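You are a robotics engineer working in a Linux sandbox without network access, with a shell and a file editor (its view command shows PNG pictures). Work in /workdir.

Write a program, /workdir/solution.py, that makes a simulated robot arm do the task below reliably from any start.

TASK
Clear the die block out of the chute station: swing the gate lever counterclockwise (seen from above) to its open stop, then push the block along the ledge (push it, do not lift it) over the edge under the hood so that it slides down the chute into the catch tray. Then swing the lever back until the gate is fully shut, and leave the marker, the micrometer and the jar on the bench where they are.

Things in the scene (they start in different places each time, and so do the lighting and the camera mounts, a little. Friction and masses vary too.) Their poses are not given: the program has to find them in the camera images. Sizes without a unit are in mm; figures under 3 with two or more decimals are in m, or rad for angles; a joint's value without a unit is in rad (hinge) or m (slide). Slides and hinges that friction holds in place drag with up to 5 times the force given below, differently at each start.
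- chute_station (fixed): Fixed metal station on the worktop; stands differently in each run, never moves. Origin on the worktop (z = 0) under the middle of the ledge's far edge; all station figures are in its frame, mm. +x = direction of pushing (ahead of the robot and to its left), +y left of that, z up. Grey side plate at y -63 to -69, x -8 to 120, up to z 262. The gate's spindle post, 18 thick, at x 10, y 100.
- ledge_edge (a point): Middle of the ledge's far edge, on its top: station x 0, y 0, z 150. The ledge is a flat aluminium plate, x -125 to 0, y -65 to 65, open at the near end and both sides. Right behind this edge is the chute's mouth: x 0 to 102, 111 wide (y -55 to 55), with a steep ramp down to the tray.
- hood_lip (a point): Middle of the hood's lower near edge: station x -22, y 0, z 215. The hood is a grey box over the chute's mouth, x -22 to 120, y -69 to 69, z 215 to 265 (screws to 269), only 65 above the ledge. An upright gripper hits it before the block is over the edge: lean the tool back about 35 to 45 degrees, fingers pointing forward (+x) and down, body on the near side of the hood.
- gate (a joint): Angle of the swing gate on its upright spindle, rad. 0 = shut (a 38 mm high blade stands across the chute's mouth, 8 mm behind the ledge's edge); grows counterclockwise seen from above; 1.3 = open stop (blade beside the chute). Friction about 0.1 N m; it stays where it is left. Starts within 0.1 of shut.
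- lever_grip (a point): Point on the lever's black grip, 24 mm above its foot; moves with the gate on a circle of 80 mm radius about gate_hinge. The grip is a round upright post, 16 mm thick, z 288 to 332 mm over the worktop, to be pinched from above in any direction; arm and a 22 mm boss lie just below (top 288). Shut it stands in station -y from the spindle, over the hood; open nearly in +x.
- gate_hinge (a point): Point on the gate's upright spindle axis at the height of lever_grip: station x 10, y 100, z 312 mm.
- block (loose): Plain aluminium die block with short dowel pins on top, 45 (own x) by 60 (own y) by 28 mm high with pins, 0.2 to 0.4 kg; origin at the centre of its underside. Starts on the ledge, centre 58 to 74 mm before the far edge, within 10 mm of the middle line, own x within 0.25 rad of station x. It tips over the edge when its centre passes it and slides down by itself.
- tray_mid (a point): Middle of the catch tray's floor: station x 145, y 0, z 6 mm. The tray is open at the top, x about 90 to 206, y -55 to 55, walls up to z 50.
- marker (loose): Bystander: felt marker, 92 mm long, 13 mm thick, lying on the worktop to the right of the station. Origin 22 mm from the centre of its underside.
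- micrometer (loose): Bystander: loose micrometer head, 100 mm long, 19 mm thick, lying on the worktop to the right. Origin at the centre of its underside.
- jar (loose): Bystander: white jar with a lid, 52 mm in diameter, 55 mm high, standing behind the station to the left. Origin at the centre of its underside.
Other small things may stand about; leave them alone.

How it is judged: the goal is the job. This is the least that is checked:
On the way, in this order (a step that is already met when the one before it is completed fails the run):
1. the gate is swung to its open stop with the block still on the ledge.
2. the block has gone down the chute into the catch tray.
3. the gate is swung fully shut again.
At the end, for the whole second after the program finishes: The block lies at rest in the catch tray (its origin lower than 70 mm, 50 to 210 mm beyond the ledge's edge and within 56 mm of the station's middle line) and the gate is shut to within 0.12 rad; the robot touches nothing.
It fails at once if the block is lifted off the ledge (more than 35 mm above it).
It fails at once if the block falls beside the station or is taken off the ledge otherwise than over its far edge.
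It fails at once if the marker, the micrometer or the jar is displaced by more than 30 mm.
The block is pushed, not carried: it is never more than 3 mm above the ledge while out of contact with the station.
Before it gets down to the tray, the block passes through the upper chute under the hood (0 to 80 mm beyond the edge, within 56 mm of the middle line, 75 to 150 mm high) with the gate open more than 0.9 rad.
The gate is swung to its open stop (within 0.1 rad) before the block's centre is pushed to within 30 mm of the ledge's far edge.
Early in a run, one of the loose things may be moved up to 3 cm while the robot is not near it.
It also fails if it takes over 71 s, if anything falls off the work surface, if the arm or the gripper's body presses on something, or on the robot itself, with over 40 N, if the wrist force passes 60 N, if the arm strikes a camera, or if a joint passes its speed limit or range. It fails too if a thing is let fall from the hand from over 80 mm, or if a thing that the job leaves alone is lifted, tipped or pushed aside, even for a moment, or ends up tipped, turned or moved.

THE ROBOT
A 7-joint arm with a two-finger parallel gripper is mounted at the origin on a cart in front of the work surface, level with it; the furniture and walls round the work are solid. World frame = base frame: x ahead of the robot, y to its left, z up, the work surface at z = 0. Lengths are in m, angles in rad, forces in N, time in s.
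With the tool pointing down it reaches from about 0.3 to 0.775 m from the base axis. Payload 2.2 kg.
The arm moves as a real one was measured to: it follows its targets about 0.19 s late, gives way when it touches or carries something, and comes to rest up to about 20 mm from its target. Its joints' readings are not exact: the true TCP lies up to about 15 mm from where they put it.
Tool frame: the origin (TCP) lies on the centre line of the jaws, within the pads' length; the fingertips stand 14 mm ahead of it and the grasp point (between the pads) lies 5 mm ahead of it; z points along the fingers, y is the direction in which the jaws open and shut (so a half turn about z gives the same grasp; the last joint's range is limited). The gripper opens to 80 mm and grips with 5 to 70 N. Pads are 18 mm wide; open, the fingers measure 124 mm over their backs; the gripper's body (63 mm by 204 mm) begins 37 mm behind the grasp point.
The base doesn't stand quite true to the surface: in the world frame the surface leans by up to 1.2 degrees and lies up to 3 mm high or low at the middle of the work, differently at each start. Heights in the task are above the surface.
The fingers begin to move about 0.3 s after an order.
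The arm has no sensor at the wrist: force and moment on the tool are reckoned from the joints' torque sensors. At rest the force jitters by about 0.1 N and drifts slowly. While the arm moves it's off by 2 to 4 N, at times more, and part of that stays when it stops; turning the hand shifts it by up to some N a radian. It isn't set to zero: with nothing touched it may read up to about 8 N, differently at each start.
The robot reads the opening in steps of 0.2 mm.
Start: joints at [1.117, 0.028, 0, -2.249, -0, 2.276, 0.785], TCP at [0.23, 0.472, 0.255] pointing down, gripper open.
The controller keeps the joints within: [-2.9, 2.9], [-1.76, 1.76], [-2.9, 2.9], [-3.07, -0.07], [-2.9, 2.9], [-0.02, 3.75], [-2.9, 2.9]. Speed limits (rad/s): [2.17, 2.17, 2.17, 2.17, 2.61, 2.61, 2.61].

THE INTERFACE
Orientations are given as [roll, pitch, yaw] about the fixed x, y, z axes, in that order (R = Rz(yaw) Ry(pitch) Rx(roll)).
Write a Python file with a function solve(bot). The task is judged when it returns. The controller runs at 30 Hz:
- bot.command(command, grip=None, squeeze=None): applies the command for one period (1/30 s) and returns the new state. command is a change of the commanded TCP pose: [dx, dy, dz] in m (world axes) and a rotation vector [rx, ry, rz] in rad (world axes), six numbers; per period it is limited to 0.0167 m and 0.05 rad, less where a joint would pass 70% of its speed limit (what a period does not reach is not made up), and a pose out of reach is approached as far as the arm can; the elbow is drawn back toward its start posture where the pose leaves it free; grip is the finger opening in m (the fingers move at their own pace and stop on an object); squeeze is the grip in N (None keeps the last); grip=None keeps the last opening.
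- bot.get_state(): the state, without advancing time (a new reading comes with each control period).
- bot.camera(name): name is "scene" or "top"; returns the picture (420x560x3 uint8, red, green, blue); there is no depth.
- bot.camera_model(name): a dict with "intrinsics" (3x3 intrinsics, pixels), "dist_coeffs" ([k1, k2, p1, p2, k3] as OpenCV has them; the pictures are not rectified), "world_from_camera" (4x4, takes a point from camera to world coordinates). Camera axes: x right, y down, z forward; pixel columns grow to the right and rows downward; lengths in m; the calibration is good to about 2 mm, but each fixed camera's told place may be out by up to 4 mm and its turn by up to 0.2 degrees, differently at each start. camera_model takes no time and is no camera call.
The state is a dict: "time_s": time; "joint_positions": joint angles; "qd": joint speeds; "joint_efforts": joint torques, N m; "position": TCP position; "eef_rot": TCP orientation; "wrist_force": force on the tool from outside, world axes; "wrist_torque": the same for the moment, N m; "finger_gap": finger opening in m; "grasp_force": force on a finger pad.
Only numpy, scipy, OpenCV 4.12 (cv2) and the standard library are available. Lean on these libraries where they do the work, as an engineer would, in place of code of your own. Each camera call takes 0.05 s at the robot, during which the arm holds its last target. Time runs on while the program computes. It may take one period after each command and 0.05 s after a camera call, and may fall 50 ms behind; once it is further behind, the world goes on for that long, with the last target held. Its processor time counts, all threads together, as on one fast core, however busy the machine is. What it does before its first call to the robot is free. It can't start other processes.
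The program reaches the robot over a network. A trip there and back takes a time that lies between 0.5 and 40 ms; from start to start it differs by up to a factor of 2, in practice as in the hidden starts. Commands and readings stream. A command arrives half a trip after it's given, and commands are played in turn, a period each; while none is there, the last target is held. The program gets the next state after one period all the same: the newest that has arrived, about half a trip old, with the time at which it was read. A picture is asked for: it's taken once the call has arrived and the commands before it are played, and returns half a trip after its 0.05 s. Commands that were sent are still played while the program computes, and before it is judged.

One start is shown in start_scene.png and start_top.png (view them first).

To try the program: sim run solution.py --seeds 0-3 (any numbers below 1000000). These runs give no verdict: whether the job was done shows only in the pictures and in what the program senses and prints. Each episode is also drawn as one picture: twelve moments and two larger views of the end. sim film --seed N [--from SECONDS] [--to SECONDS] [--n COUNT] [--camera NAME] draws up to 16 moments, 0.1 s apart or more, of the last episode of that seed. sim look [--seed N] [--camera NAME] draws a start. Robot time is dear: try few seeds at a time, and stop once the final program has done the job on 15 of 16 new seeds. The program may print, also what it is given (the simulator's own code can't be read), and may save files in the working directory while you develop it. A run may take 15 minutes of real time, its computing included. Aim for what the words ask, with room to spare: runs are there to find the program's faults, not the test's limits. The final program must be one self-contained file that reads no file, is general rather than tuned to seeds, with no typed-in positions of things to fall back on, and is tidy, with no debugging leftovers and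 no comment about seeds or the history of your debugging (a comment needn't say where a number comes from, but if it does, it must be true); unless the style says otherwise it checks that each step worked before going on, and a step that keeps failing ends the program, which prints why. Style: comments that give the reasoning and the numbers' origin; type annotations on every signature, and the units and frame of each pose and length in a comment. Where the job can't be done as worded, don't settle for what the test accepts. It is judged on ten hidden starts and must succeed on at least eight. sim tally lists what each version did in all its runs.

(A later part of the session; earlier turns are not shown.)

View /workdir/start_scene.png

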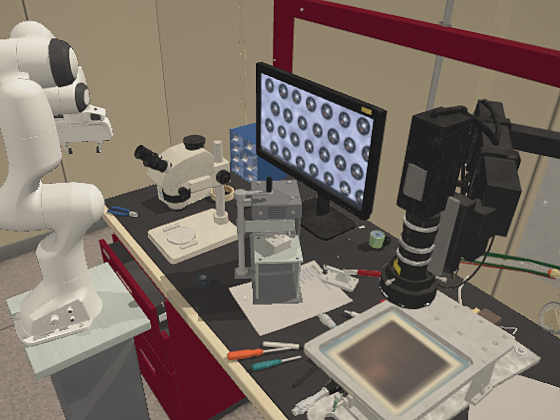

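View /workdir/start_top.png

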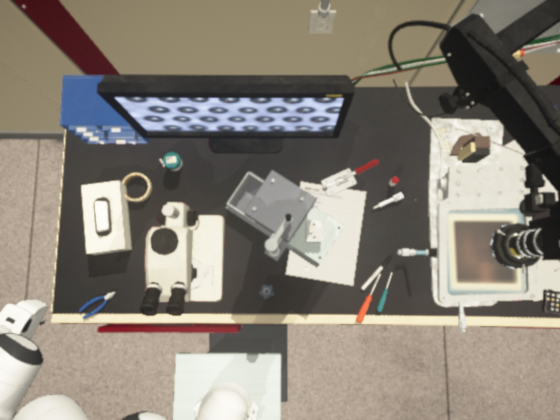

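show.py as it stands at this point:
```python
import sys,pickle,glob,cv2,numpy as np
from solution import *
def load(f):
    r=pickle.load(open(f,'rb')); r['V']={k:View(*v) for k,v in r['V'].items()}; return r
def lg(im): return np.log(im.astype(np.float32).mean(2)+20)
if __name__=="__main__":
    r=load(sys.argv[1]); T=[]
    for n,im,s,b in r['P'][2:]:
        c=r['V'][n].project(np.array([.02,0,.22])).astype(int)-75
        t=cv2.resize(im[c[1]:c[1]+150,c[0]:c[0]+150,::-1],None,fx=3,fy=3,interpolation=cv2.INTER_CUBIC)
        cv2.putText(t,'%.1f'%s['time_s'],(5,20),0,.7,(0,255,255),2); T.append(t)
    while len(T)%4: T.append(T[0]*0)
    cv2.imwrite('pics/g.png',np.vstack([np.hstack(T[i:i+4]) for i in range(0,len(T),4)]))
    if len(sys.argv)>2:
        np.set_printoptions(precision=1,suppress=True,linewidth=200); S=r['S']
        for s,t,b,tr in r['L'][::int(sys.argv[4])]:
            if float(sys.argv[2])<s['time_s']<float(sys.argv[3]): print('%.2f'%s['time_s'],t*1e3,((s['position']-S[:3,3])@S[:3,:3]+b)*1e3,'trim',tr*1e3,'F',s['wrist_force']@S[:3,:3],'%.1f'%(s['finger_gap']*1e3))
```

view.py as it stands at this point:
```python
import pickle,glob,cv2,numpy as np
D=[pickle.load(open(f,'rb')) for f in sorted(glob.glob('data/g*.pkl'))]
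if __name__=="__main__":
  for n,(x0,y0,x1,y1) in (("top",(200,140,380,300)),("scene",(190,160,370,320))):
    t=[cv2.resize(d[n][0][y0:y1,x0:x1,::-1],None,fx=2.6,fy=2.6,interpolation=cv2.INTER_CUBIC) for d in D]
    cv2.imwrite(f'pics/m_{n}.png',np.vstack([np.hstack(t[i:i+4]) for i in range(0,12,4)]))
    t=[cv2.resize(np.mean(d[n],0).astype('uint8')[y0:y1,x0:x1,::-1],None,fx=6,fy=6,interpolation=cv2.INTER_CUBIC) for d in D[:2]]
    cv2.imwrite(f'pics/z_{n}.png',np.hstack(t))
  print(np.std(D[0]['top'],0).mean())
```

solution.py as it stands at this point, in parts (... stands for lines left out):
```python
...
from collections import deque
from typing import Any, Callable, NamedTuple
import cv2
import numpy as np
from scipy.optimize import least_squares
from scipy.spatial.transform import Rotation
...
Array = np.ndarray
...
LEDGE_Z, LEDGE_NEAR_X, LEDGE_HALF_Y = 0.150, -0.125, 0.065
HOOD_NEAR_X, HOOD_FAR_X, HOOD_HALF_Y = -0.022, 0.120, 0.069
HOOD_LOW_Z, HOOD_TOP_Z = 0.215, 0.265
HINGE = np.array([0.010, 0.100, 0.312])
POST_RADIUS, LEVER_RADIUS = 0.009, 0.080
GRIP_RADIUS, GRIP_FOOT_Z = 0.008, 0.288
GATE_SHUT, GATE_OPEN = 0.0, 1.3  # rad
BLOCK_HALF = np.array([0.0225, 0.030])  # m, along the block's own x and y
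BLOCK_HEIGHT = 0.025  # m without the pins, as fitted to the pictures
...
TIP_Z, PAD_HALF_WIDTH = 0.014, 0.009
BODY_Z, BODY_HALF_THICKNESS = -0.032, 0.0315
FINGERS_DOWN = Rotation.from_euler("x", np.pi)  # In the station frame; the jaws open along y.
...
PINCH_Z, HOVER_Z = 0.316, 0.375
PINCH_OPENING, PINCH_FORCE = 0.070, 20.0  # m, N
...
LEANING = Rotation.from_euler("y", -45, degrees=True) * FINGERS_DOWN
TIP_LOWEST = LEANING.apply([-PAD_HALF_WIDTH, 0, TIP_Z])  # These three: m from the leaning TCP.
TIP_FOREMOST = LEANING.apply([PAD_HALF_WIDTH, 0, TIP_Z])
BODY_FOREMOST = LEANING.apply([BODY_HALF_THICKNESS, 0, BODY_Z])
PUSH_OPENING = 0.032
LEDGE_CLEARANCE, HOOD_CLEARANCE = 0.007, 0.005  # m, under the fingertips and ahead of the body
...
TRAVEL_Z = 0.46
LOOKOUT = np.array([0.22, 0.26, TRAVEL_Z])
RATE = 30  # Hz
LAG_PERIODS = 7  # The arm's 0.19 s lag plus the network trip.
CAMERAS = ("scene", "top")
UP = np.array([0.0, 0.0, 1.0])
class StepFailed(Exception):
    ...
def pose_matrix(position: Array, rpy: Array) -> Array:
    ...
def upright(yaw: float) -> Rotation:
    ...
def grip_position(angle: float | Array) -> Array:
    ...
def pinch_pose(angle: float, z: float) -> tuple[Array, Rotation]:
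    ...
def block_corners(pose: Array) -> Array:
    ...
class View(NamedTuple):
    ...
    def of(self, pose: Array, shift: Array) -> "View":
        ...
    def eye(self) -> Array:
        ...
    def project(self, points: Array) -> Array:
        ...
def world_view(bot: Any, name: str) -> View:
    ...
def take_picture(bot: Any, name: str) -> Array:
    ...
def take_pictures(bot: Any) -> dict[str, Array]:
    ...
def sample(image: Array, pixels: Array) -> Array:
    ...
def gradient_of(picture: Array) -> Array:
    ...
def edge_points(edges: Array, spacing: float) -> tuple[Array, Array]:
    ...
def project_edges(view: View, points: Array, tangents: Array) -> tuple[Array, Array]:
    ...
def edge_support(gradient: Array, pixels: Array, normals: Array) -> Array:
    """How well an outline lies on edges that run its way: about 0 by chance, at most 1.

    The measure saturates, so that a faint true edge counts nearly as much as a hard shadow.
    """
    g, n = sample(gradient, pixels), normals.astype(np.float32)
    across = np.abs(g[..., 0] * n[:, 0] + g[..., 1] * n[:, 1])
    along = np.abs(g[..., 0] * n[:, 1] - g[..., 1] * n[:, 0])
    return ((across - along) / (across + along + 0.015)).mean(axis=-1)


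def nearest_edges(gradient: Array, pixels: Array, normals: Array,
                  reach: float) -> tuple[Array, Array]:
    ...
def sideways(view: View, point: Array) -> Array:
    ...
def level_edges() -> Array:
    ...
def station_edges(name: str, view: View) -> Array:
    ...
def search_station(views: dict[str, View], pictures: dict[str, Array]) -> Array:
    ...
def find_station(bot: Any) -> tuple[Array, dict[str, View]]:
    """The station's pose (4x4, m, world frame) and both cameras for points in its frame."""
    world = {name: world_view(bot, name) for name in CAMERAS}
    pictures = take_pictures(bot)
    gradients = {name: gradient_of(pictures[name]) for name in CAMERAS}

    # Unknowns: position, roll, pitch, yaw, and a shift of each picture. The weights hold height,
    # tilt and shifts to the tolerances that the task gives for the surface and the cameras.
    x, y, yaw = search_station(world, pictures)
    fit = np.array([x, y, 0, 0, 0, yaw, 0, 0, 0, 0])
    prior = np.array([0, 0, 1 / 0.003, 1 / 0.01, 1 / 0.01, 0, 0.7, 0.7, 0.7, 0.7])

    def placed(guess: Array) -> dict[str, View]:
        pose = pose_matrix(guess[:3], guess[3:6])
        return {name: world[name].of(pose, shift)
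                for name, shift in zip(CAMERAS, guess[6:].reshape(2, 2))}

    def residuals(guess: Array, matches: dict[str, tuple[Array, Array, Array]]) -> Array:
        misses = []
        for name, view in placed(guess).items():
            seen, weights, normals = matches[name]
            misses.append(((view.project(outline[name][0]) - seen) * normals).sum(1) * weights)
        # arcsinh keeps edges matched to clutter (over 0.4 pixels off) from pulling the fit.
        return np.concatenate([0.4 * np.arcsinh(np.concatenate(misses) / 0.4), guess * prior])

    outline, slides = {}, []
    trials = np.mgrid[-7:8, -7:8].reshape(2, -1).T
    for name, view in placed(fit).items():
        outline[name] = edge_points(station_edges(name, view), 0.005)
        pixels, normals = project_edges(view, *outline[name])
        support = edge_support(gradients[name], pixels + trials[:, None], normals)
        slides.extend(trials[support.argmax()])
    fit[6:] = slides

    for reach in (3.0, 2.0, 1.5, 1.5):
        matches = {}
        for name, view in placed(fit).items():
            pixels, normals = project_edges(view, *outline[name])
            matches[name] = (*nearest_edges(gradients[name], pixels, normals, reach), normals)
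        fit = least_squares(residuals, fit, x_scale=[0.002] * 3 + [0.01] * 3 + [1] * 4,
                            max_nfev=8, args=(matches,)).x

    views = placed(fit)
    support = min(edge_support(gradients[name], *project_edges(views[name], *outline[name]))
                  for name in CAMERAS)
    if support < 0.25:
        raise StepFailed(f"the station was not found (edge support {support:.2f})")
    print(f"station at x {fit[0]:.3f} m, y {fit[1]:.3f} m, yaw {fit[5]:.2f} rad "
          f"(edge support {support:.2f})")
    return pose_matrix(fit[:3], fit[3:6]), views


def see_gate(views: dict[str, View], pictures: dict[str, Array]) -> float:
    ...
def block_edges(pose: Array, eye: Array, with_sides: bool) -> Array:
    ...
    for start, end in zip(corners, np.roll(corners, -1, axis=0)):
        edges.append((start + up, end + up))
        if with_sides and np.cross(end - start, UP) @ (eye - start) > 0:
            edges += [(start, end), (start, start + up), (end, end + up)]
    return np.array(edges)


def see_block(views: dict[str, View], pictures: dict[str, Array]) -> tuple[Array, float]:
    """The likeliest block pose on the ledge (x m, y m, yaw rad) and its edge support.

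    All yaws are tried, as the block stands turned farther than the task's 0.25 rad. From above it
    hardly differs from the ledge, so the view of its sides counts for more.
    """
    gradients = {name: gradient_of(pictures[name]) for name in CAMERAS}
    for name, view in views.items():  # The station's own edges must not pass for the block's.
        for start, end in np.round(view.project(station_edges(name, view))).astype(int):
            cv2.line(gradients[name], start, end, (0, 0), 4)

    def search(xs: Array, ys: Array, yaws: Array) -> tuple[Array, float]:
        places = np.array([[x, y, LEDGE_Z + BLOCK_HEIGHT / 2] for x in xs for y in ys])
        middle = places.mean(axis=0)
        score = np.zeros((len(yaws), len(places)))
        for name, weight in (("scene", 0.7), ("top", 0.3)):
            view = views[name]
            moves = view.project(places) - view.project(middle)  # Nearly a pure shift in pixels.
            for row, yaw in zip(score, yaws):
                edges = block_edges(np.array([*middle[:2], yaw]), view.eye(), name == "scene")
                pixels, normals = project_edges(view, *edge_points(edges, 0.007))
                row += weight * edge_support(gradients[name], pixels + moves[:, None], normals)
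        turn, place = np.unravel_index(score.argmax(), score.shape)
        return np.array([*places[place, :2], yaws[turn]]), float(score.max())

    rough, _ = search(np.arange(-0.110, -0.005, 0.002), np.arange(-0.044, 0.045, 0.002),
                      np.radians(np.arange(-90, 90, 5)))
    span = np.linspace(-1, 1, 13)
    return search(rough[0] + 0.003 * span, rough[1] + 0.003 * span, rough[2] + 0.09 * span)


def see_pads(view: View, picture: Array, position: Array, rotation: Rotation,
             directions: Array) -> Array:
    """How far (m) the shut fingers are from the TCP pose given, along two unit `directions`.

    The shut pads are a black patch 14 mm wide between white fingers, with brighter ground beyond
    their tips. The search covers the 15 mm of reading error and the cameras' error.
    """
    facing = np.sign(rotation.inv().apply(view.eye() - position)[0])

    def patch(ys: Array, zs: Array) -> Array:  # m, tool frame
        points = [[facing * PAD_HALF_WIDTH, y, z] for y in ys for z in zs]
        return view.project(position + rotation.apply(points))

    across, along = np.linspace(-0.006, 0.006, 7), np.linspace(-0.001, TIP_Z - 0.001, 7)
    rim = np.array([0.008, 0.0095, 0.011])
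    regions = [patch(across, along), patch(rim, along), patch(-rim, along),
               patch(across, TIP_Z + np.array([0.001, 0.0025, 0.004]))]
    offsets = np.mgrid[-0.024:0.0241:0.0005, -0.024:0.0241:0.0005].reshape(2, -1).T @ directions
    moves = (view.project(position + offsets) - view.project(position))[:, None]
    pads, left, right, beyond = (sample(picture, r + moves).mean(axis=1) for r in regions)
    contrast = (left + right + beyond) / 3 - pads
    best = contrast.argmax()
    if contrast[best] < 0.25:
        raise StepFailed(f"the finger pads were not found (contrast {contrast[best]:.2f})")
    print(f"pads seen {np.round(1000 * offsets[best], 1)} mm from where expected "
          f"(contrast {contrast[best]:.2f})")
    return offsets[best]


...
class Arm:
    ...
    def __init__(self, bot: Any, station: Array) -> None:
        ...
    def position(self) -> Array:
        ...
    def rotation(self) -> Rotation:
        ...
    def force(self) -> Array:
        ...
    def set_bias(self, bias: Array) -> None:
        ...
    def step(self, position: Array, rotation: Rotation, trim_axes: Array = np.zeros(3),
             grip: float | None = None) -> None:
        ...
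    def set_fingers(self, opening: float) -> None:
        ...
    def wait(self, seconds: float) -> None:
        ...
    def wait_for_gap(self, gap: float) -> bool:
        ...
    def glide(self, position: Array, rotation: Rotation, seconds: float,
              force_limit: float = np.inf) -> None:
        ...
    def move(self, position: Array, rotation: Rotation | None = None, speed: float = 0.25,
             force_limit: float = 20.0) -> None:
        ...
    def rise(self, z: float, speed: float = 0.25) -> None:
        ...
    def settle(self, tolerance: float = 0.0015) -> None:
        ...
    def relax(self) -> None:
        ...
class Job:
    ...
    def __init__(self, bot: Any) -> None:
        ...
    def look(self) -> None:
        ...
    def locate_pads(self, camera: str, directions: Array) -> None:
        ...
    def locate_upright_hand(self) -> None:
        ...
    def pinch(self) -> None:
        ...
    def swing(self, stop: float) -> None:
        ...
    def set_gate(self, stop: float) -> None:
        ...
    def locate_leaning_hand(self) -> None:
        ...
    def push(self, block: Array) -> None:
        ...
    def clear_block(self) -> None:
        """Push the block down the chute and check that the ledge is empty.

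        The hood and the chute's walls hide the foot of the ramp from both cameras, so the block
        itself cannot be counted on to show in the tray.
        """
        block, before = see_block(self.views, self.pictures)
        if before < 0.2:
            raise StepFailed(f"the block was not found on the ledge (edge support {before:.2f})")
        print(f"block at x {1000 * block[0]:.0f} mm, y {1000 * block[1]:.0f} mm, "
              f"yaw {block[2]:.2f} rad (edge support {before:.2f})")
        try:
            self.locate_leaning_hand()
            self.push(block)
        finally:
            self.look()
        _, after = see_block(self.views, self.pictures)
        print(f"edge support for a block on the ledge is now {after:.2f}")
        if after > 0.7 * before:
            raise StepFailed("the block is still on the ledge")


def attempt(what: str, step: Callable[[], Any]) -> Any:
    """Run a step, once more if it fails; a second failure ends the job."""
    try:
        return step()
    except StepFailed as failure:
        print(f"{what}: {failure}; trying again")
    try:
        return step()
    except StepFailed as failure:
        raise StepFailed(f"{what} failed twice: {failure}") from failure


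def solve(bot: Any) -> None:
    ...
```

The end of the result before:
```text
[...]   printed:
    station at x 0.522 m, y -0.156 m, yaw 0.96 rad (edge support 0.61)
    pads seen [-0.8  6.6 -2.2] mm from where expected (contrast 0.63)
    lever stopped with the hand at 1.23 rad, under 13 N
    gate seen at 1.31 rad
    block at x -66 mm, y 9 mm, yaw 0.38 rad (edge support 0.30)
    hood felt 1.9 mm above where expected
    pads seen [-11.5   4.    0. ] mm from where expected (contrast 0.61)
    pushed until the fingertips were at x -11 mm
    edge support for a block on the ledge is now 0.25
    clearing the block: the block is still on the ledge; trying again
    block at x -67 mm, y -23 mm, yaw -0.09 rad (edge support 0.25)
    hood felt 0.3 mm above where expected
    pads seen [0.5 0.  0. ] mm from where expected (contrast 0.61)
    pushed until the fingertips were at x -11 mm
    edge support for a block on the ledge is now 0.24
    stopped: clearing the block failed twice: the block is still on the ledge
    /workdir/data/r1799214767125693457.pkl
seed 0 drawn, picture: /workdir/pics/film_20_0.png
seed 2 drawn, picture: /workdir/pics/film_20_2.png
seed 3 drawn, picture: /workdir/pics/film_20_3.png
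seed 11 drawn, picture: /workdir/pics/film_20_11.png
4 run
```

```bash
cd /workdir; cat > looks.py <<'E'
from show import *
def looks(r):
    P=r['P']; return [{'scene':P[i][1],'top':P[i+1][1]} for i in range(2,len(P)-1) if P[i][0]=='scene' and P[i+1][0]=='top' and P[i+1][2]['time_s']-P[i][2]['time_s']<.3]
if __name__=="__main__":
  rows=[]
  for f in sorted(glob.glob('data/r*.pkl'))[int(sys.argv[1]):int(sys.argv[2]) if len(sys.argv)>2 else None]:
    r=load(f); L=looks(r); row=[]
    for n,c0,h in (('scene',[-.03,0,.17],40),('top',[.04,0,.17],66)):
        c=r['V'][n].project(np.array(c0)).astype(int)-h
        for l in L[1:3]:
            t=cv2.resize(l[n][c[1]:c[1]+2*h,c[0]:c[0]+2*h,::-1],(480,480),interpolation=cv2.INTER_CUBIC); row.append(t)
    rows.append(np.hstack(row))
  cv2.imwrite('pics/g.png',np.vstack(rows))
E
python3 looks.py -4
```

View /workdir/pics/g.png

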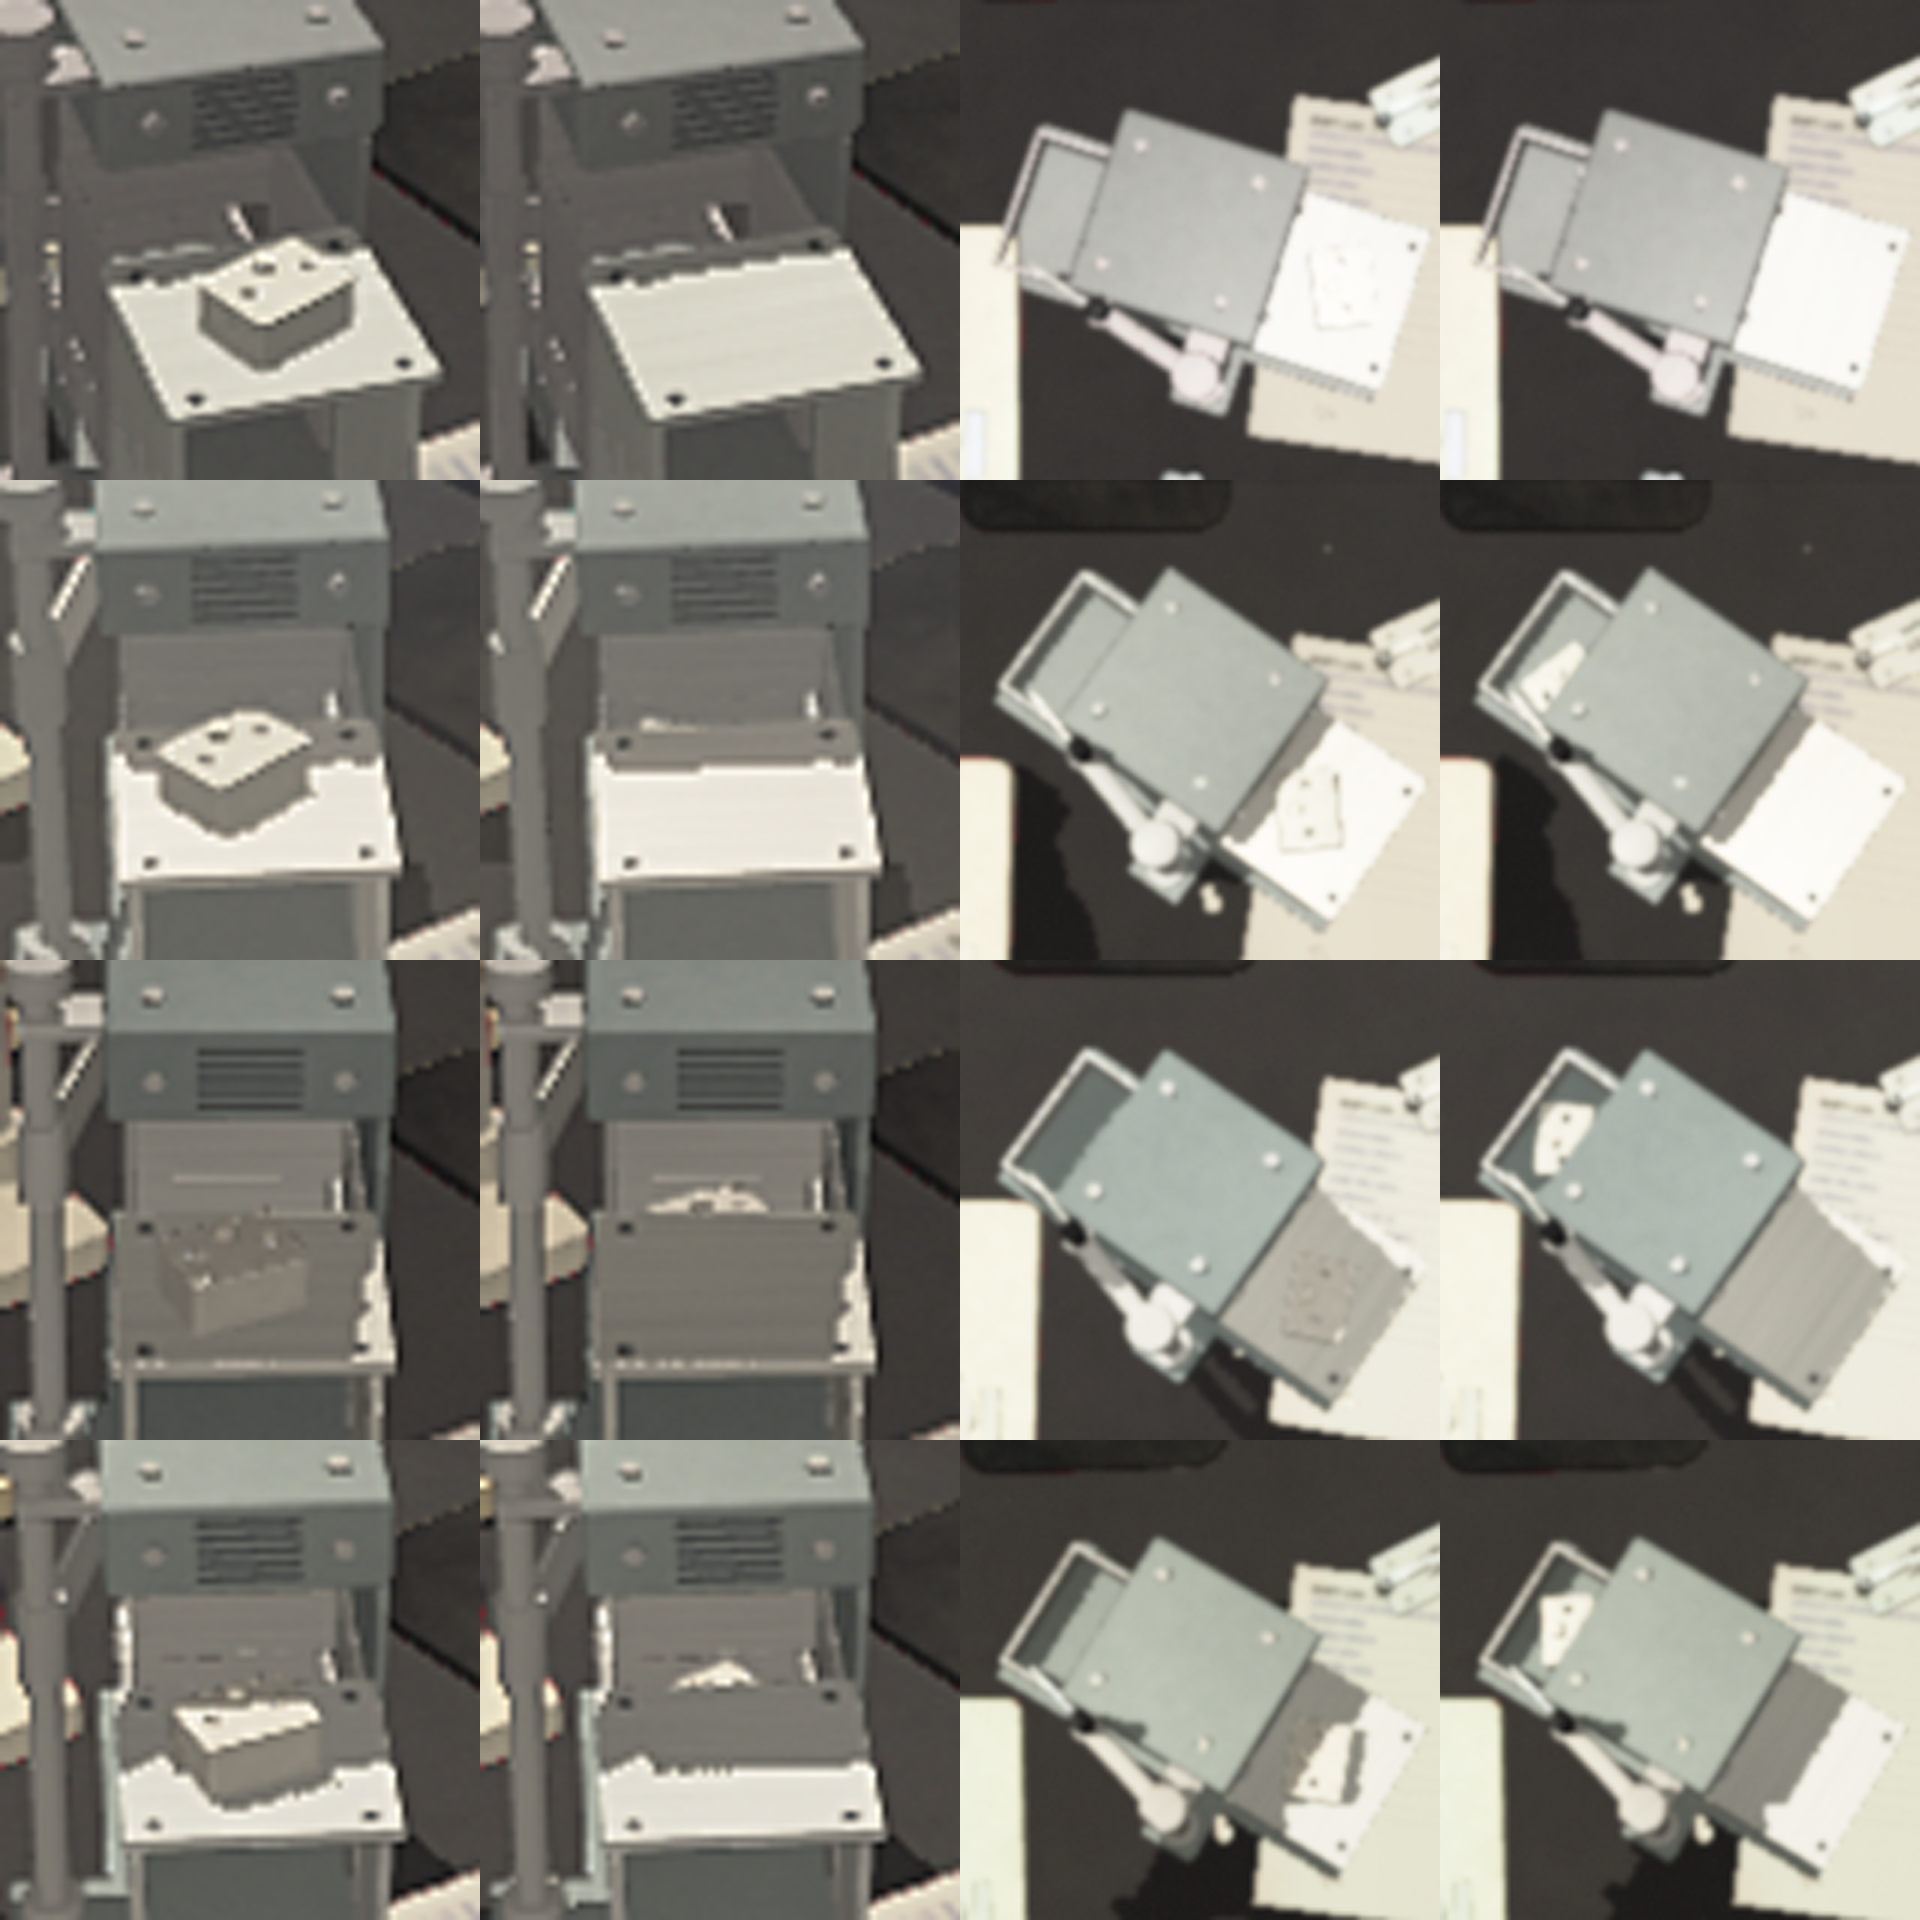

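```bash
cd /workdir; cat > t5.py <<'E'
from looks import *
from view import D
import solution as so, io, contextlib, functools
class FB:
    def __init__(s,d): s.d=d
    def camera(s,n): return s.d[n][0]
    def camera_model(s,n): return s.d[n+'_m']
@functools.cache
def data():
    out=[]
    for d in D:
        with contextlib.redirect_stdout(io.StringIO()): S,V=find_station(FB(d))
        out.append((1,V,{n:lg(d[n][0]) for n in CAMERAS}))
    for f in sorted(glob.glob('data/r*.pkl'))[2:]:
        r=load(f);L=looks(r)
        for pos,l in ((1,L[1]),(0,L[2])): out.append((pos,r['V'],{n:lg(l[n]) for n in CAMERAS}))
    return out
def sup(g,px,n,soft):
    g=sample(g,px);n=n.astype('f');a=abs(g[...,0]*n[:,0]+g[...,1]*n[:,1]);b=abs(g[...,0]*n[:,1]-g[...,1]*n[:,0]);return (a-b)/(a+b+soft)
def maps(V,P,soft):
    G={n:gradient_of(P[n]) for n in CAMERAS}
    for n,v in V.items():
        for a,b in np.round(v.project(station_edges(n,v))).astype(int): cv2.line(G[n],a,b,(0,0),4)
    places=np.array([[x,y,.1625] for x in np.arange(-.11,-.005,.0015) for y in np.arange(-.044,.045,.0015)]);m=places.mean(0)
    yaws=np.radians(np.arange(-90,90,4)); out={}
    for n,v in V.items():
        mv=v.project(places)-v.project(m); o=np.zeros((len(yaws),len(places),3),'f')
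        for i,y in enumerate(yaws):
            pts,t=edge_points(block_edges(np.array([*m[:2],y]),v.eye(),n=='scene'),.007); px,nn=project_edges(v,pts,t)
            s=sup(G[n],px+mv[:,None],nn,soft); k=abs(Rotation.from_euler('z',-y).apply(t)).argmax(1)
            for j in range(3):
                if (k==j).any(): o[i,:,j]=s[:,k==j].mean(1)
        out[n]=o
    return places,yaws,out
fs={'mean':lambda s,t:.7*(s@[.37,.45,.18])+.3*t[...,:2].mean(-1),
 'minxy':lambda s,t:(.7*s+.3*t)[...,:2].min(-1),
 'geo3':lambda s,t:np.cbrt(np.clip(.7*s+.3*t,0,1).prod(-1)),
 'minxy+z':lambda s,t:(.7*s+.3*t)[...,:2].min(-1)*.8+.2*s[...,2],
 'min3':lambda s,t:np.minimum((.7*s+.3*t)[...,:2].min(-1),s[...,2]),
 'minxy5':lambda s,t:(.5*s+.5*t)[...,:2].min(-1)}
if __name__=="__main__":
 np.set_printoptions(precision=2,suppress=True,linewidth=220)
 for soft in (.008,.015,.03):
  R={k:([],[],[]) for k in fs}
  for pos,V,P in data():
    pl,yw,o=maps(V,P,soft)
    for k,f in fs.items():
        s=f(o['scene'],o['top']); i,j=np.unravel_index(s.argmax(),s.shape)
        if pos: R[k][0].append(s.max()); R[k][1].append(s[:,np.linalg.norm(pl-pl[j],axis=1)>.012].max()/s.max())
        else: R[k][2].append(s.max())
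  for k,(a,b,c) in R.items(): print(soft,k,'pos',np.sort(a)[:5],'rival',np.sort(b)[-4:],'neg',np.array(c))
E
time python3 t5.py
```

```text
0.008 mean pos [0.33 0.33 0.39 0.41 0.51] rival [0.91 0.93 0.95 0.95] neg [0.23 0.3  0.26 0.32]
0.008 minxy pos [0.26 0.27 0.39 0.41 0.51] rival [0.95 0.97 0.98 0.99] neg [0.23 0.28 0.25 0.31]
0.008 geo3 pos [0.32 0.33 0.35 0.36 0.37] rival [0.79 0.86 0.89 0.97] neg [0.22 0.29 0.25 0.31]
0.008 minxy+z pos [0.34 0.35 0.38 0.4  0.47] rival [0.81 0.83 0.89 0.9 ] neg [0.22 0.28 0.26 0.26]
0.008 min3 pos [0.22 0.24 0.26 0.27 0.37] rival [0.89 0.96 0.98 0.99] neg [0.22 0.25 0.25 0.21]
0.008 minxy5 pos [0.27 0.28 0.35 0.38 0.45] rival [0.78 0.82 0.89 0.91] neg [0.19 0.22 0.24 0.23]
0.015 mean pos [0.28 0.28 0.36 0.39 0.48] rival [0.94 0.94 0.95 0.96] neg [0.21 0.29 0.23 0.3 ]
0.015 minxy pos [0.22 0.22 0.36 0.39 0.48] rival [0.96 0.96 0.97 0.99] neg [0.21 0.26 0.21 0.28]
0.015 geo3 pos [0.27 0.27 0.32 0.32 0.33] rival [0.83 0.9  0.91 0.93] neg [0.2  0.28 0.22 0.29]
0.015 minxy+z pos [0.28 0.29 0.34 0.37 0.44] rival [0.83 0.84 0.88 0.88] neg [0.2  0.27 0.23 0.24]
0.015 min3 pos [0.2  0.21 0.22 0.22 0.33] rival [0.96 0.97 0.99 1.  ] neg [0.19 0.25 0.21 0.19]
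0.015 minxy5 pos [0.22 0.22 0.32 0.36 0.41] rival [0.85 0.89 0.9  0.92] neg [0.17 0.2  0.19 0.2 ]
0.03 mean pos [0.22 0.22 0.32 0.34 0.42] rival [0.94 0.96 0.96 0.98] neg [0.18 0.26 0.19 0.28]
0.03 minxy pos [0.17 0.17 0.33 0.36 0.43] rival [0.94 0.95 0.95 0.95] neg [0.18 0.23 0.18 0.24]
0.03 geo3 pos [0.21 0.21 0.27 0.27 0.28] rival [0.9  0.98 0.98 1.  ] neg [0.17 0.26 0.19 0.26]
0.03 minxy+z pos [0.21 0.22 0.31 0.34 0.4 ] rival [0.84 0.85 0.86 0.9 ] neg [0.18 0.26 0.2  0.21]
0.03 min3 pos [0.17 0.17 0.18 0.19 0.26] rival [0.89 0.92 0.98 0.98] neg [0.17 0.23 0.18 0.17]
0.03 minxy5 pos [0.16 0.17 0.28 0.32 0.36] rival [0.91 0.94 0.95 0.98] neg [0.15 0.17 0.15 0.18]

real	0m27.682s
user	0m29.754s
sys	0m0.195s
```

```bash
cd /workdir; python3 - <<'E'
s=open('t5.py').read()
s=s.replace("        for a,b in np.round(v.project(station_edges(n,v))).astype(int): cv2.line(G[n],a,b,(0,0),4)",
"""        x1=0 if n=='scene' else -.03
        m=np.zeros(G[n].shape[:2],'uint8'); cv2.fillConvexPoly(m,np.round(v.project(np.array([[-.125,-.065,.15],[x1,-.065,.15],[x1,.065,.15],[-.125,.065,.15]]))).astype(int),1)
        G[n]*=cv2.erode(m,np.ones((5,5)))[...,None]""").replace("R[k][2].append(s.max())","R[k][2].append([s.max(),*pl[j,:2]*10,yw[i]] if k=='mean' and soft==.008 else s.max())")
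open('t5.py','w').write(s)
E
python3 t5.py
```

```text
0.008 mean pos [0.31 0.31 0.41 0.42 0.44] rival [0.86 0.89 0.91 0.93] neg [[ 0.16 -0.87  0.37 -1.57]
 [ 0.18 -0.18  0.27  0.03]
 [ 0.29 -0.68  0.3   0.03]
 [ 0.18 -0.45 -0.24 -0.1 ]]
0.008 minxy pos [0.25 0.26 0.38 0.41 0.44] rival [0.9  0.93 0.98 0.99] neg [0.12 0.13 0.24 0.13]
0.008 geo3 pos [0.32 0.33 0.33 0.34 0.35] rival [0.81 0.81 0.86 0.9 ] neg [0.1  0.13 0.25 0.1 ]
0.008 minxy+z pos [0.34 0.35 0.37 0.4  0.4 ] rival [0.83 0.83 0.84 0.85] neg [0.1  0.11 0.26 0.1 ]
0.008 min3 pos [0.22 0.24 0.25 0.26 0.36] rival [0.63 0.66 0.93 0.99] neg [0.08 0.1  0.24 0.08]
0.008 minxy5 pos [0.25 0.26 0.34 0.35 0.38] rival [0.84 0.88 0.91 0.91] neg [0.1  0.13 0.23 0.1 ]
0.015 mean pos [0.26 0.26 0.38 0.39 0.4 ] rival [0.86 0.92 0.93 0.94] neg [0.14 0.17 0.22 0.16]
0.015 minxy pos [0.2  0.22 0.36 0.39 0.4 ] rival [0.88 0.93 0.97 0.98] neg [0.1  0.11 0.2  0.11]
0.015 geo3 pos [0.27 0.27 0.29 0.29 0.32] rival [0.8  0.8  0.87 0.9 ] neg [0.08 0.11 0.22 0.09]
0.015 minxy+z pos [0.28 0.29 0.35 0.37 0.37] rival [0.82 0.83 0.83 0.83] neg [0.08 0.08 0.21 0.09]
0.015 min3 pos [0.2  0.2  0.21 0.22 0.33] rival [0.63 0.66 0.93 0.98] neg [0.07 0.08 0.2  0.07]
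0.015 minxy5 pos [0.2  0.21 0.32 0.32 0.34] rival [0.86 0.9  0.93 0.93] neg [0.08 0.1  0.19 0.09]
0.03 mean pos [0.2  0.2  0.34 0.35 0.35] rival [0.89 0.95 0.98 0.99] neg [0.11 0.15 0.19 0.15]
0.03 minxy pos [0.16 0.16 0.34 0.35 0.36] rival [0.86 0.95 0.96 0.98] neg [0.07 0.09 0.15 0.09]
0.03 geo3 pos [0.21 0.21 0.24 0.24 0.27] rival [0.8  0.81 0.88 0.9 ] neg [0.07 0.09 0.18 0.08]
0.03 minxy+z pos [0.21 0.22 0.31 0.33 0.33] rival [0.8  0.81 0.84 0.85] neg [0.06 0.07 0.17 0.07]
0.03 min3 pos [0.16 0.16 0.18 0.18 0.26] rival [0.64 0.67 0.96 0.98] neg [0.06 0.07 0.15 0.06]
0.03 minxy5 pos [0.14 0.14 0.28 0.29 0.29] rival [0.9  0.93 0.95 0.97] neg [0.06 0.06 0.14 0.08]
```

```bash
cd /workdir; python3 - <<'E'
s=open('solution.py').read()
def rep(a,b):
    global s
    assert s.count(a)==1,a
    s=s.replace(a,b)
rep('''"""How well an outline lies on edges that run its way: about 0 by chance, at most 1.''','''"""How well each pixel lies on an edge with its normal: about 0 by chance, at most 1.''')
rep("return ((across - along) / (across + along + 0.015)).mean(axis=-1)","return (across - along) / (across + along + 0.008)")
rep("normals)\n        slides.extend(trials[support.argmax()])","normals)\n        slides.extend(trials[support.mean(axis=1).argmax()])")
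rep("""    support = min(edge_support(gradients[name], *project_edges(views[name], *outline[name]))
                  for name in CAMERAS)""","""    support = min(edge_support(gradients[name], *project_edges(view, *outline[name])).mean()
                  for name, view in views.items())""")
a=s.index('def see_block'); b=s.index('def see_pads')
s=s[:a]+'''def ledge_gradients(views: dict[str, View], pictures: dict[str, Array]) -> dict[str, Array]:
    """Gradients inside the visible ledge only, so that the station's own edges do not count."""
    gradients = {}
    for name, far_x in (("scene", 0.0), ("top", HOOD_NEAR_X - 0.008)):
        x, y, z = LEDGE_NEAR_X, LEDGE_HALF_Y, LEDGE_Z
        outline = views[name].project(np.array([[x, -y, z], [far_x, -y, z], [far_x, y, z], [x, y, z]]))
        mask = np.zeros(pictures[name].shape, np.uint8)
        cv2.fillConvexPoly(mask, np.round(outline).astype(np.int32), 1)
        gradients[name] = gradient_of(pictures[name]) * cv2.erode(mask, np.ones((5, 5)))[..., None]
    return gradients


def block_support(views: dict[str, View], gradients: dict[str, Array], places: Array,
                  yaw: float) -> Array:
    """Edge support for a block at each of `places` (n, 2; m) with the given yaw (rad).

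    Of the two level edge directions the weaker counts, so that a straight shadow cannot pass for
    the block. From above it hardly differs from the ledge, so the view of its sides counts more.
    """
    centres = np.column_stack([places, np.full(len(places), LEDGE_Z + BLOCK_HEIGHT / 2)])
    middle = centres.mean(axis=0)
    support = np.zeros((3, len(places)))  # Edges along the block's own x, y and z.
    for name, weight in (("scene", 0.7), ("top", 0.3)):
        view = views[name]
        edges = block_edges(np.array([*middle[:2], yaw]), view.eye(), name == "scene")
        points, tangents = edge_points(edges, 0.007)
        pixels, normals = project_edges(view, points, tangents)
        moves = view.project(centres) - view.project(middle)  # Nearly a pure shift in pixels.
        each = edge_support(gradients[name], pixels + moves[:, None], normals)
        axes = np.abs(Rotation.from_euler("z", -yaw).apply(tangents)).argmax(axis=1)
        for axis in np.unique(axes):
            support[axis] += weight * each[:, axes == axis].mean(axis=1)
    return 0.75 * support[:2].min(axis=0) + 0.25 * support[2]


def see_block(views: dict[str, View], gradients: dict[str, Array]) -> tuple[Array, float]:
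    """The likeliest block pose on the whole ledge (x m, y m, yaw rad) and its edge support.

    All yaws are tried, as the block stands turned farther than the task's 0.25 rad.
    """
    def search(xs: Array, ys: Array, yaws: Array) -> tuple[Array, float]:
        places = np.dstack(np.meshgrid(xs, ys)).reshape(-1, 2)
        support = np.array([block_support(views, gradients, places, yaw) for yaw in yaws])
        # In deep shadow the evidence is faint; a near tie then goes to the task's starting range.
        usual = (np.abs(places - [-0.066, 0.0]) < 0.013).all(axis=1)
        turn, place = np.unravel_index((support + 0.04 * usual).argmax(), support.shape)
        return np.array([*places[place], yaws[turn]]), float(support[turn, place])

    rough, _ = search(np.arange(-0.110, -0.005, 0.002), np.arange(-0.044, 0.045, 0.002),
                      np.radians(np.arange(-90, 90, 5)))
    span = np.linspace(-1, 1, 13)
    return search(rough[0] + 0.003 * span, rough[1] + 0.003 * span, rough[2] + 0.09 * span)


def leftover_support(views: dict[str, View], before: dict[str, Array], after: dict[str, Array],
                     block: Array) -> float:
    """Edge support for a block still on the ledge, from its gradients before and after a push.

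    It would stand either at its old pose `block` (x m, y m, yaw rad) or on edges that are new.
    Shadows and scratches are not new, as both pictures are taken with the arm in the same place.
    """
    fresh = {}
    for name, gradient in after.items():
        change = np.linalg.norm(gradient - before[name], axis=2, keepdims=True)
        fresh[name] = gradient * (change > 0.5 * np.linalg.norm(gradient, axis=2, keepdims=True))
    unmoved = block_support(views, after, block[None, :2], block[2])[0]
    return max(float(unmoved), see_block(views, fresh)[1])


'''+s[b:]
a=s.index('        block, before = see_block'); b=s.index('def attempt')
s=s[:a]+'''        before = ledge_gradients(self.views, self.pictures)
        block, support = see_block(self.views, before)
        if support < 0.15:
            raise StepFailed(f"the block was not found on the ledge (edge support {support:.2f})")
        print(f"block at x {1000 * block[0]:.0f} mm, y {1000 * block[1]:.0f} mm, "
              f"yaw {block[2]:.2f} rad (edge support {support:.2f})")
        try:
            self.locate_leaning_hand()
            self.push(block)
        finally:
            self.look()
        after = ledge_gradients(self.views, self.pictures)
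        leftover = leftover_support(self.views, before, after, block)
        print(f"edge support for a block left on the ledge: {leftover:.2f}")
        if leftover > 0.2:
            raise StepFailed("the block is still on the ledge")


'''+s[b:]
open('solution.py','w').write(s)
E
cat > t6.py <<'E'
from t5 import *
import time
np.set_printoptions(precision=3,suppress=True)
X=data()
for i,(pos,V,P) in enumerate(X):
    t=time.process_time(); G=ledge_gradients(V,P)
    if pos: b,s=see_block(V,G); G0=G; print(i,b,round(s,2),'gate %.3f'%see_gate(V,P),'%.2fs'%(time.process_time()-t))
    else: print('    left %.2f'%leftover_support(V,G0,G,b),' reverse %.2f'%leftover_support(V,G,G0,b*0-.02))
E
python3 t6.py; python3 show.py data/r1799214767125693457.pkl 20 32 6
```

```text
0 [-0.067 -0.003  0.509] 0.46 gate 0.085 0.32s
1 [-0.059  0.008  0.773] 0.38 gate 0.005 0.31s
2 [-0.061  0.005  0.479] 0.36 gate -0.045 0.27s
3 [-0.068 -0.003  0.391] 0.51 gate 0.060 0.27s
4 [-0.067 -0.006  0.334] 0.45 gate -0.010 0.28s
5 [-0.06  -0.004  0.451] 0.47 gate 0.045 0.26s
6 [-0.056 -0.007  0.596] 0.42 gate 0.010 0.26s
7 [-0.059  0.007  0.785] 0.48 gate 0.020 0.27s
8 [-0.065  0.008  0.785] 0.48 gate 0.030 0.27s
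9 [-0.053 -0.005  0.539] 0.42 gate 0.005 0.27s
10 [-0.063 -0.008  0.815] 0.43 gate 0.080 0.28s
11 [-0.079  0.009  0.376] 0.3 gate 0.045 0.27s
12 [-0.068 -0.003  0.406] 0.51 gate 1.315 0.25s
    left 0.05  reverse 0.47
14 [-0.059  0.007  0.653] 0.38 gate 1.315 0.26s
    left 0.05  reverse 0.39
16 [-0.079  0.009  0.376] 0.3 gate 1.310 0.28s
    left 0.05  reverse 0.30
18 [-0.063  0.003  0.421] 0.38 gate 1.290 0.27s
    left 0.04  reverse 0.36
20.03 [ 11.5 -20.  296.9] [ 13.6 -18.2 282.3] trim [2.  1.6 1.1] F [-1.7  1.1 -2.6] 0.5
20.23 [ 10.8 -19.9 306.3] [ 14.6 -19.9 291.3] trim [2.  1.6 1.1] F [-0.5  2.4 -5.2] 0.5
20.43 [-15.7 -14.4 306.3] [ 10.2 -21.5 300.5] trim [2.  1.6 1.1] F [-0.4  2.2 -4.5] 0.5
20.63 [-57.8  -5.6 306.3] [-18.3 -21.2 301. ] trim [2.  1.6 1.1] F [ 0.5  2.1 -3.5] 0.5
20.83 [-84.3  -0.1 306.3] [-63.2 -14.7 300.8] trim [2.  1.6 1.1] F [-0.5  2.3 -1.6] 0.5
21.03 [-87.2   0.  296. ] [-86.1  -9.1 301.9] trim [2.  1.6 1.1] F [-1.4  2.7 -1.2] 0.5
21.23 [-93.8   0.  266.3] [-86.5  -2.1 292.3] trim [2.  1.6 1.1] F [0.1 2.  1.3] 0.5
21.43 [-100.9    0.   233.8] [-93.2   3.4 264.9] trim [2.  1.6 1.1] F [-0.9  1.5 -0.9] 0.5
21.63 [-104.9    0.   215.5] [-100.8    4.3  231.6] trim [2.  1.6 1.1] F [-0.8  4.2 -2.6] 0.5
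21.83 [-105.    0.  215.] [-103.8    5.   213. ] trim [2.  1.6 1.1] F [-0.9  3.1 -2.1] 0.5
22.03 [-105.    0.  215.] [-103.     4.8  212. ] trim [2.  1.6 1.1] F [-1.6  3.4 -1.7] 0.5
22.30 [-116.5    4.   215. ] [-114.1    8.5  212.1] trim [2.  1.6 1.1] F [-1.3  3.1 -2.2] 0.5
22.50 [-128.1    9.   215. ] [-115.4    8.3  212.1] trim [2.  1.6 1.1] F [ 0.2  2.4 -2. ] 0.5
22.70 [-139.7   14.   215. ] [-127.8    7.   211.7] trim [2.  1.6 1.1] F [ 0.7  1.6 -1.8] 12.1
22.90 [-139.7   14.   215. ] [-139.2    7.6  210.1] trim [2.  1.6 1.1] F [-1.3  0.9 -2.6] 30.1
23.10 [-139.7   14.   215. ] [-137.6    8.   210. ] trim [2.  1.6 1.1] F [-2.2  0.6 -3. ] 31.9
23.30 [-139.7   14.   206.7] [-136.     8.5  209.9] trim [2.  1.6 1.1] F [-3.1  0.8 -2.9] 31.9
23.50 [-139.7   14.   189.7] [-136.2   12.8  205.5] trim [2.  1.6 1.1] F [-1.8  2.1 -1.9] 31.9
23.70 [-139.7   14.   175.6] [-137.7   16.5  191.3] trim [2.  1.6 1.1] F [-0.7  2.2 -1.6] 31.9
23.90 [-139.7   14.   173.3] [-137.6   18.   176.5] trim [2.  1.6 1.1] F [-2.2  1.8 -3. ] 31.9
24.10 [-137.9   14.   173.3] [-137.2   18.5  173. ] trim [ 2.  -0.2  1.1] F [-1.8  2.3 -1.9] 31.9
24.30 [-134.3   14.   173.3] [-135.2   17.8  173.2] trim [ 2.  -2.8  1.2] F [-1.9  3.1 -1.8] 31.9
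24.50 [-130.7   14.   173.3] [-131.2   16.9  173.5] trim [ 2.  -4.8  1.2] F [-3.1  3.6 -1.9] 31.9
24.70 [-127.1   14.   173.3] [-127.6   15.8  174. ] trim [ 2.  -6.3  0.9] F [-3.9  4.  -2.9] 31.9
24.90 [-123.5   14.   173.3] [-124.3   14.7  174.3] trim [ 2.  -7.1  0.3] F [-3.7  2.7 -4.8] 31.9
25.10 [-119.9   14.   173.3] [-120.9   14.   173.6] trim [ 2.  -7.3 -0.1] F [-3.5  1.  -4.4] 31.9
25.30 [-116.3   14.   173.3] [-117.9   13.6  173.1] trim [ 2.  -7.2 -0.2] F [-5.3  0.9 -3.7] 31.9
25.50 [-111.5   13.8  173.3] [-115.    12.9  173.2] trim [ 2.  -6.8 -0.1] F [-5.   1.4 -3.2] 31.9
25.70 [-105.5   13.3  173.3] [-109.9   12.2  173.3] trim [ 2.  -6.  -0.1] F [-3.7  2.7 -0.3] 31.9
25.90 [-99.5  12.9 173.3] [-103.8   11.5  173.4] trim [ 2.  -5.1 -0.1] F [-3.4  1.5 -1.2] 31.9
26.10 [-93.5  12.4 173.3] [-98.   11.  173.5] trim [ 2.  -4.  -0.2] F [-4.1  3.1 -1.2] 31.9
26.30 [-87.5  12.  173.3] [-92.4  10.5 173.6] trim [ 2.  -2.9 -0.4] F [-5.7  3.2 -2.1] 31.9
26.50 [-81.5  11.5 173.3] [-86.9  10.  173.6] trim [ 2.  -1.7 -0.6] F [-3.4  3.1 -2.8] 31.9
26.70 [-75.5  11.1 173.3] [-81.4   9.8 173.6] trim [ 2.  -0.6 -0.8] F [-4.5  2.6 -3.6] 31.9
26.90 [-69.5  10.7 173.3] [-76.1  10.1 173.6] trim [ 2.   0.2 -1. ] F [-3.8  1.6 -3.1] 31.9
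27.10 [-63.5  10.2 173.3] [-70.3  10.2 173.6] trim [ 2.   0.6 -1.2] F [-3.5  2.7 -2.7] 31.9
27.30 [-57.5   9.8 173.3] [-64.1  10.3 173.7] trim [ 2.   0.7 -1.4] F [-3.1  1.8 -1.4] 31.9
27.50 [-51.5   9.3 173.3] [-58.1  10.2 173.7] trim [ 2.   0.5 -1.7] F [-2.8  1.3 -2.6] 31.9
27.70 [-45.5   8.9 173.3] [-52.3  10.2 173.4] trim [ 2.   0.1 -1.9] F [-4.2  0.5 -2.9] 31.9
27.90 [-39.5   8.4 173.3] [-46.6  10.3 173.1] trim [ 2.  -0.6 -1.9] F [-3.4  1.6 -2. ] 31.9
28.10 [-33.5   8.  173.3] [-40.2  10.9 172.2] trim [ 2.  -1.7 -1.6] F [-2.5  2.2 -1.5] 31.9
28.30 [-29.1   7.7 173.3] [-34.1  11.5 171.3] trim [ 2.  -3.5 -0.7] F [-2.7  2.8 -0.4] 31.9
28.50 [-25.5   7.5 173.3] [-30.5  10.8 172.1] trim [ 2.  -5.7  0.4] F [-2.6  5.1 -2.1] 31.9
28.70 [-21.9   7.5 173.3] [-27.4   8.5 173.6] trim [ 2.  -7.   0.6] F [-2.2  4.6 -2.9] 31.9
28.90 [-29.    7.5 174.4] [-24.7   7.2 173.8] trim [ 2.  -7.   0.6] F [-2.2  3.2 -1.8] 31.9
29.10 [-51.4   7.5 177.6] [-29.9   5.5 173.5] trim [ 2.  -7.   0.6] F [-0.1  3.2 -2.3] 31.9
29.30 [-75.9   7.5 181.2] [-52.1   0.9 172.3] trim [ 2.  -7.   0.6] F [-0.7  2.9 -2.4] 31.9
29.50 [-89.7   7.5 183.2] [-77.3  -1.4 173.7] trim [ 2.  -7.   0.6] F [-1.3  2.8 -2.2] 31.9
29.70 [-90.    7.5 204.8] [-88.2  -1.8 176.8] trim [ 2.  -7.   0.6] F [-2.2  2.9 -3.8] 31.9
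29.90 [-90.    7.5 267.2] [-85.5  -3.9 202. ] trim [ 2.  -7.   0.6] F [-0.5  2.2 -5.8] 31.9
30.10 [-90.    7.5 335.6] [-84.3  -8.8 269.2] trim [ 2.  -7.   0.6] F [-2.   2.3 -4.4] 31.9
30.30 [-90.    7.5 374. ] [-85.   -7.  343.3] trim [ 2.  -7.   0.6] F [-2.   2.8 -1.4] 31.9
30.50 [-77.3  17.8 378.5] [-86.2  -2.2 376.8] trim [ 2.  -7.   0.6] F [-1.3  2.9 -3.1] 31.9
30.70 [-35.   52.3 390.1] [-70.2   8.3 378.2] trim [ 2.  -7.   0.6] F [-3.3  1.4 -4.6] 31.9
30.90 [ 25.7 101.7 406.7] [-17.6  39.3 387.4] trim [ 2.  -7.   0.6] F [-4.1 -1.  -3.7] 31.9
31.10 [ 93.2 156.7 425.2] [ 55.8  96.  410.8] trim [ 2.  -7.   0.6] F [-1.2  2.1 -3.6] 31.9
31.30 [155.9 207.8 442.4] [123.3 160.3 430.5] trim [ 2.  -7.   0.6] F [-1.4  1.2 -1.6] 31.9
31.50 [202.  245.4 455.1] [175.  218.4 442.5] trim [ 2.  -7.   0.6] F [ 0.8  2.2 -2.2] 31.9
31.70 [220. 260. 460.] [209.  253.4 455.2] trim [ 2.  -7.   0.6] F [ 0.9  2.3 -0.7] 31.9
```

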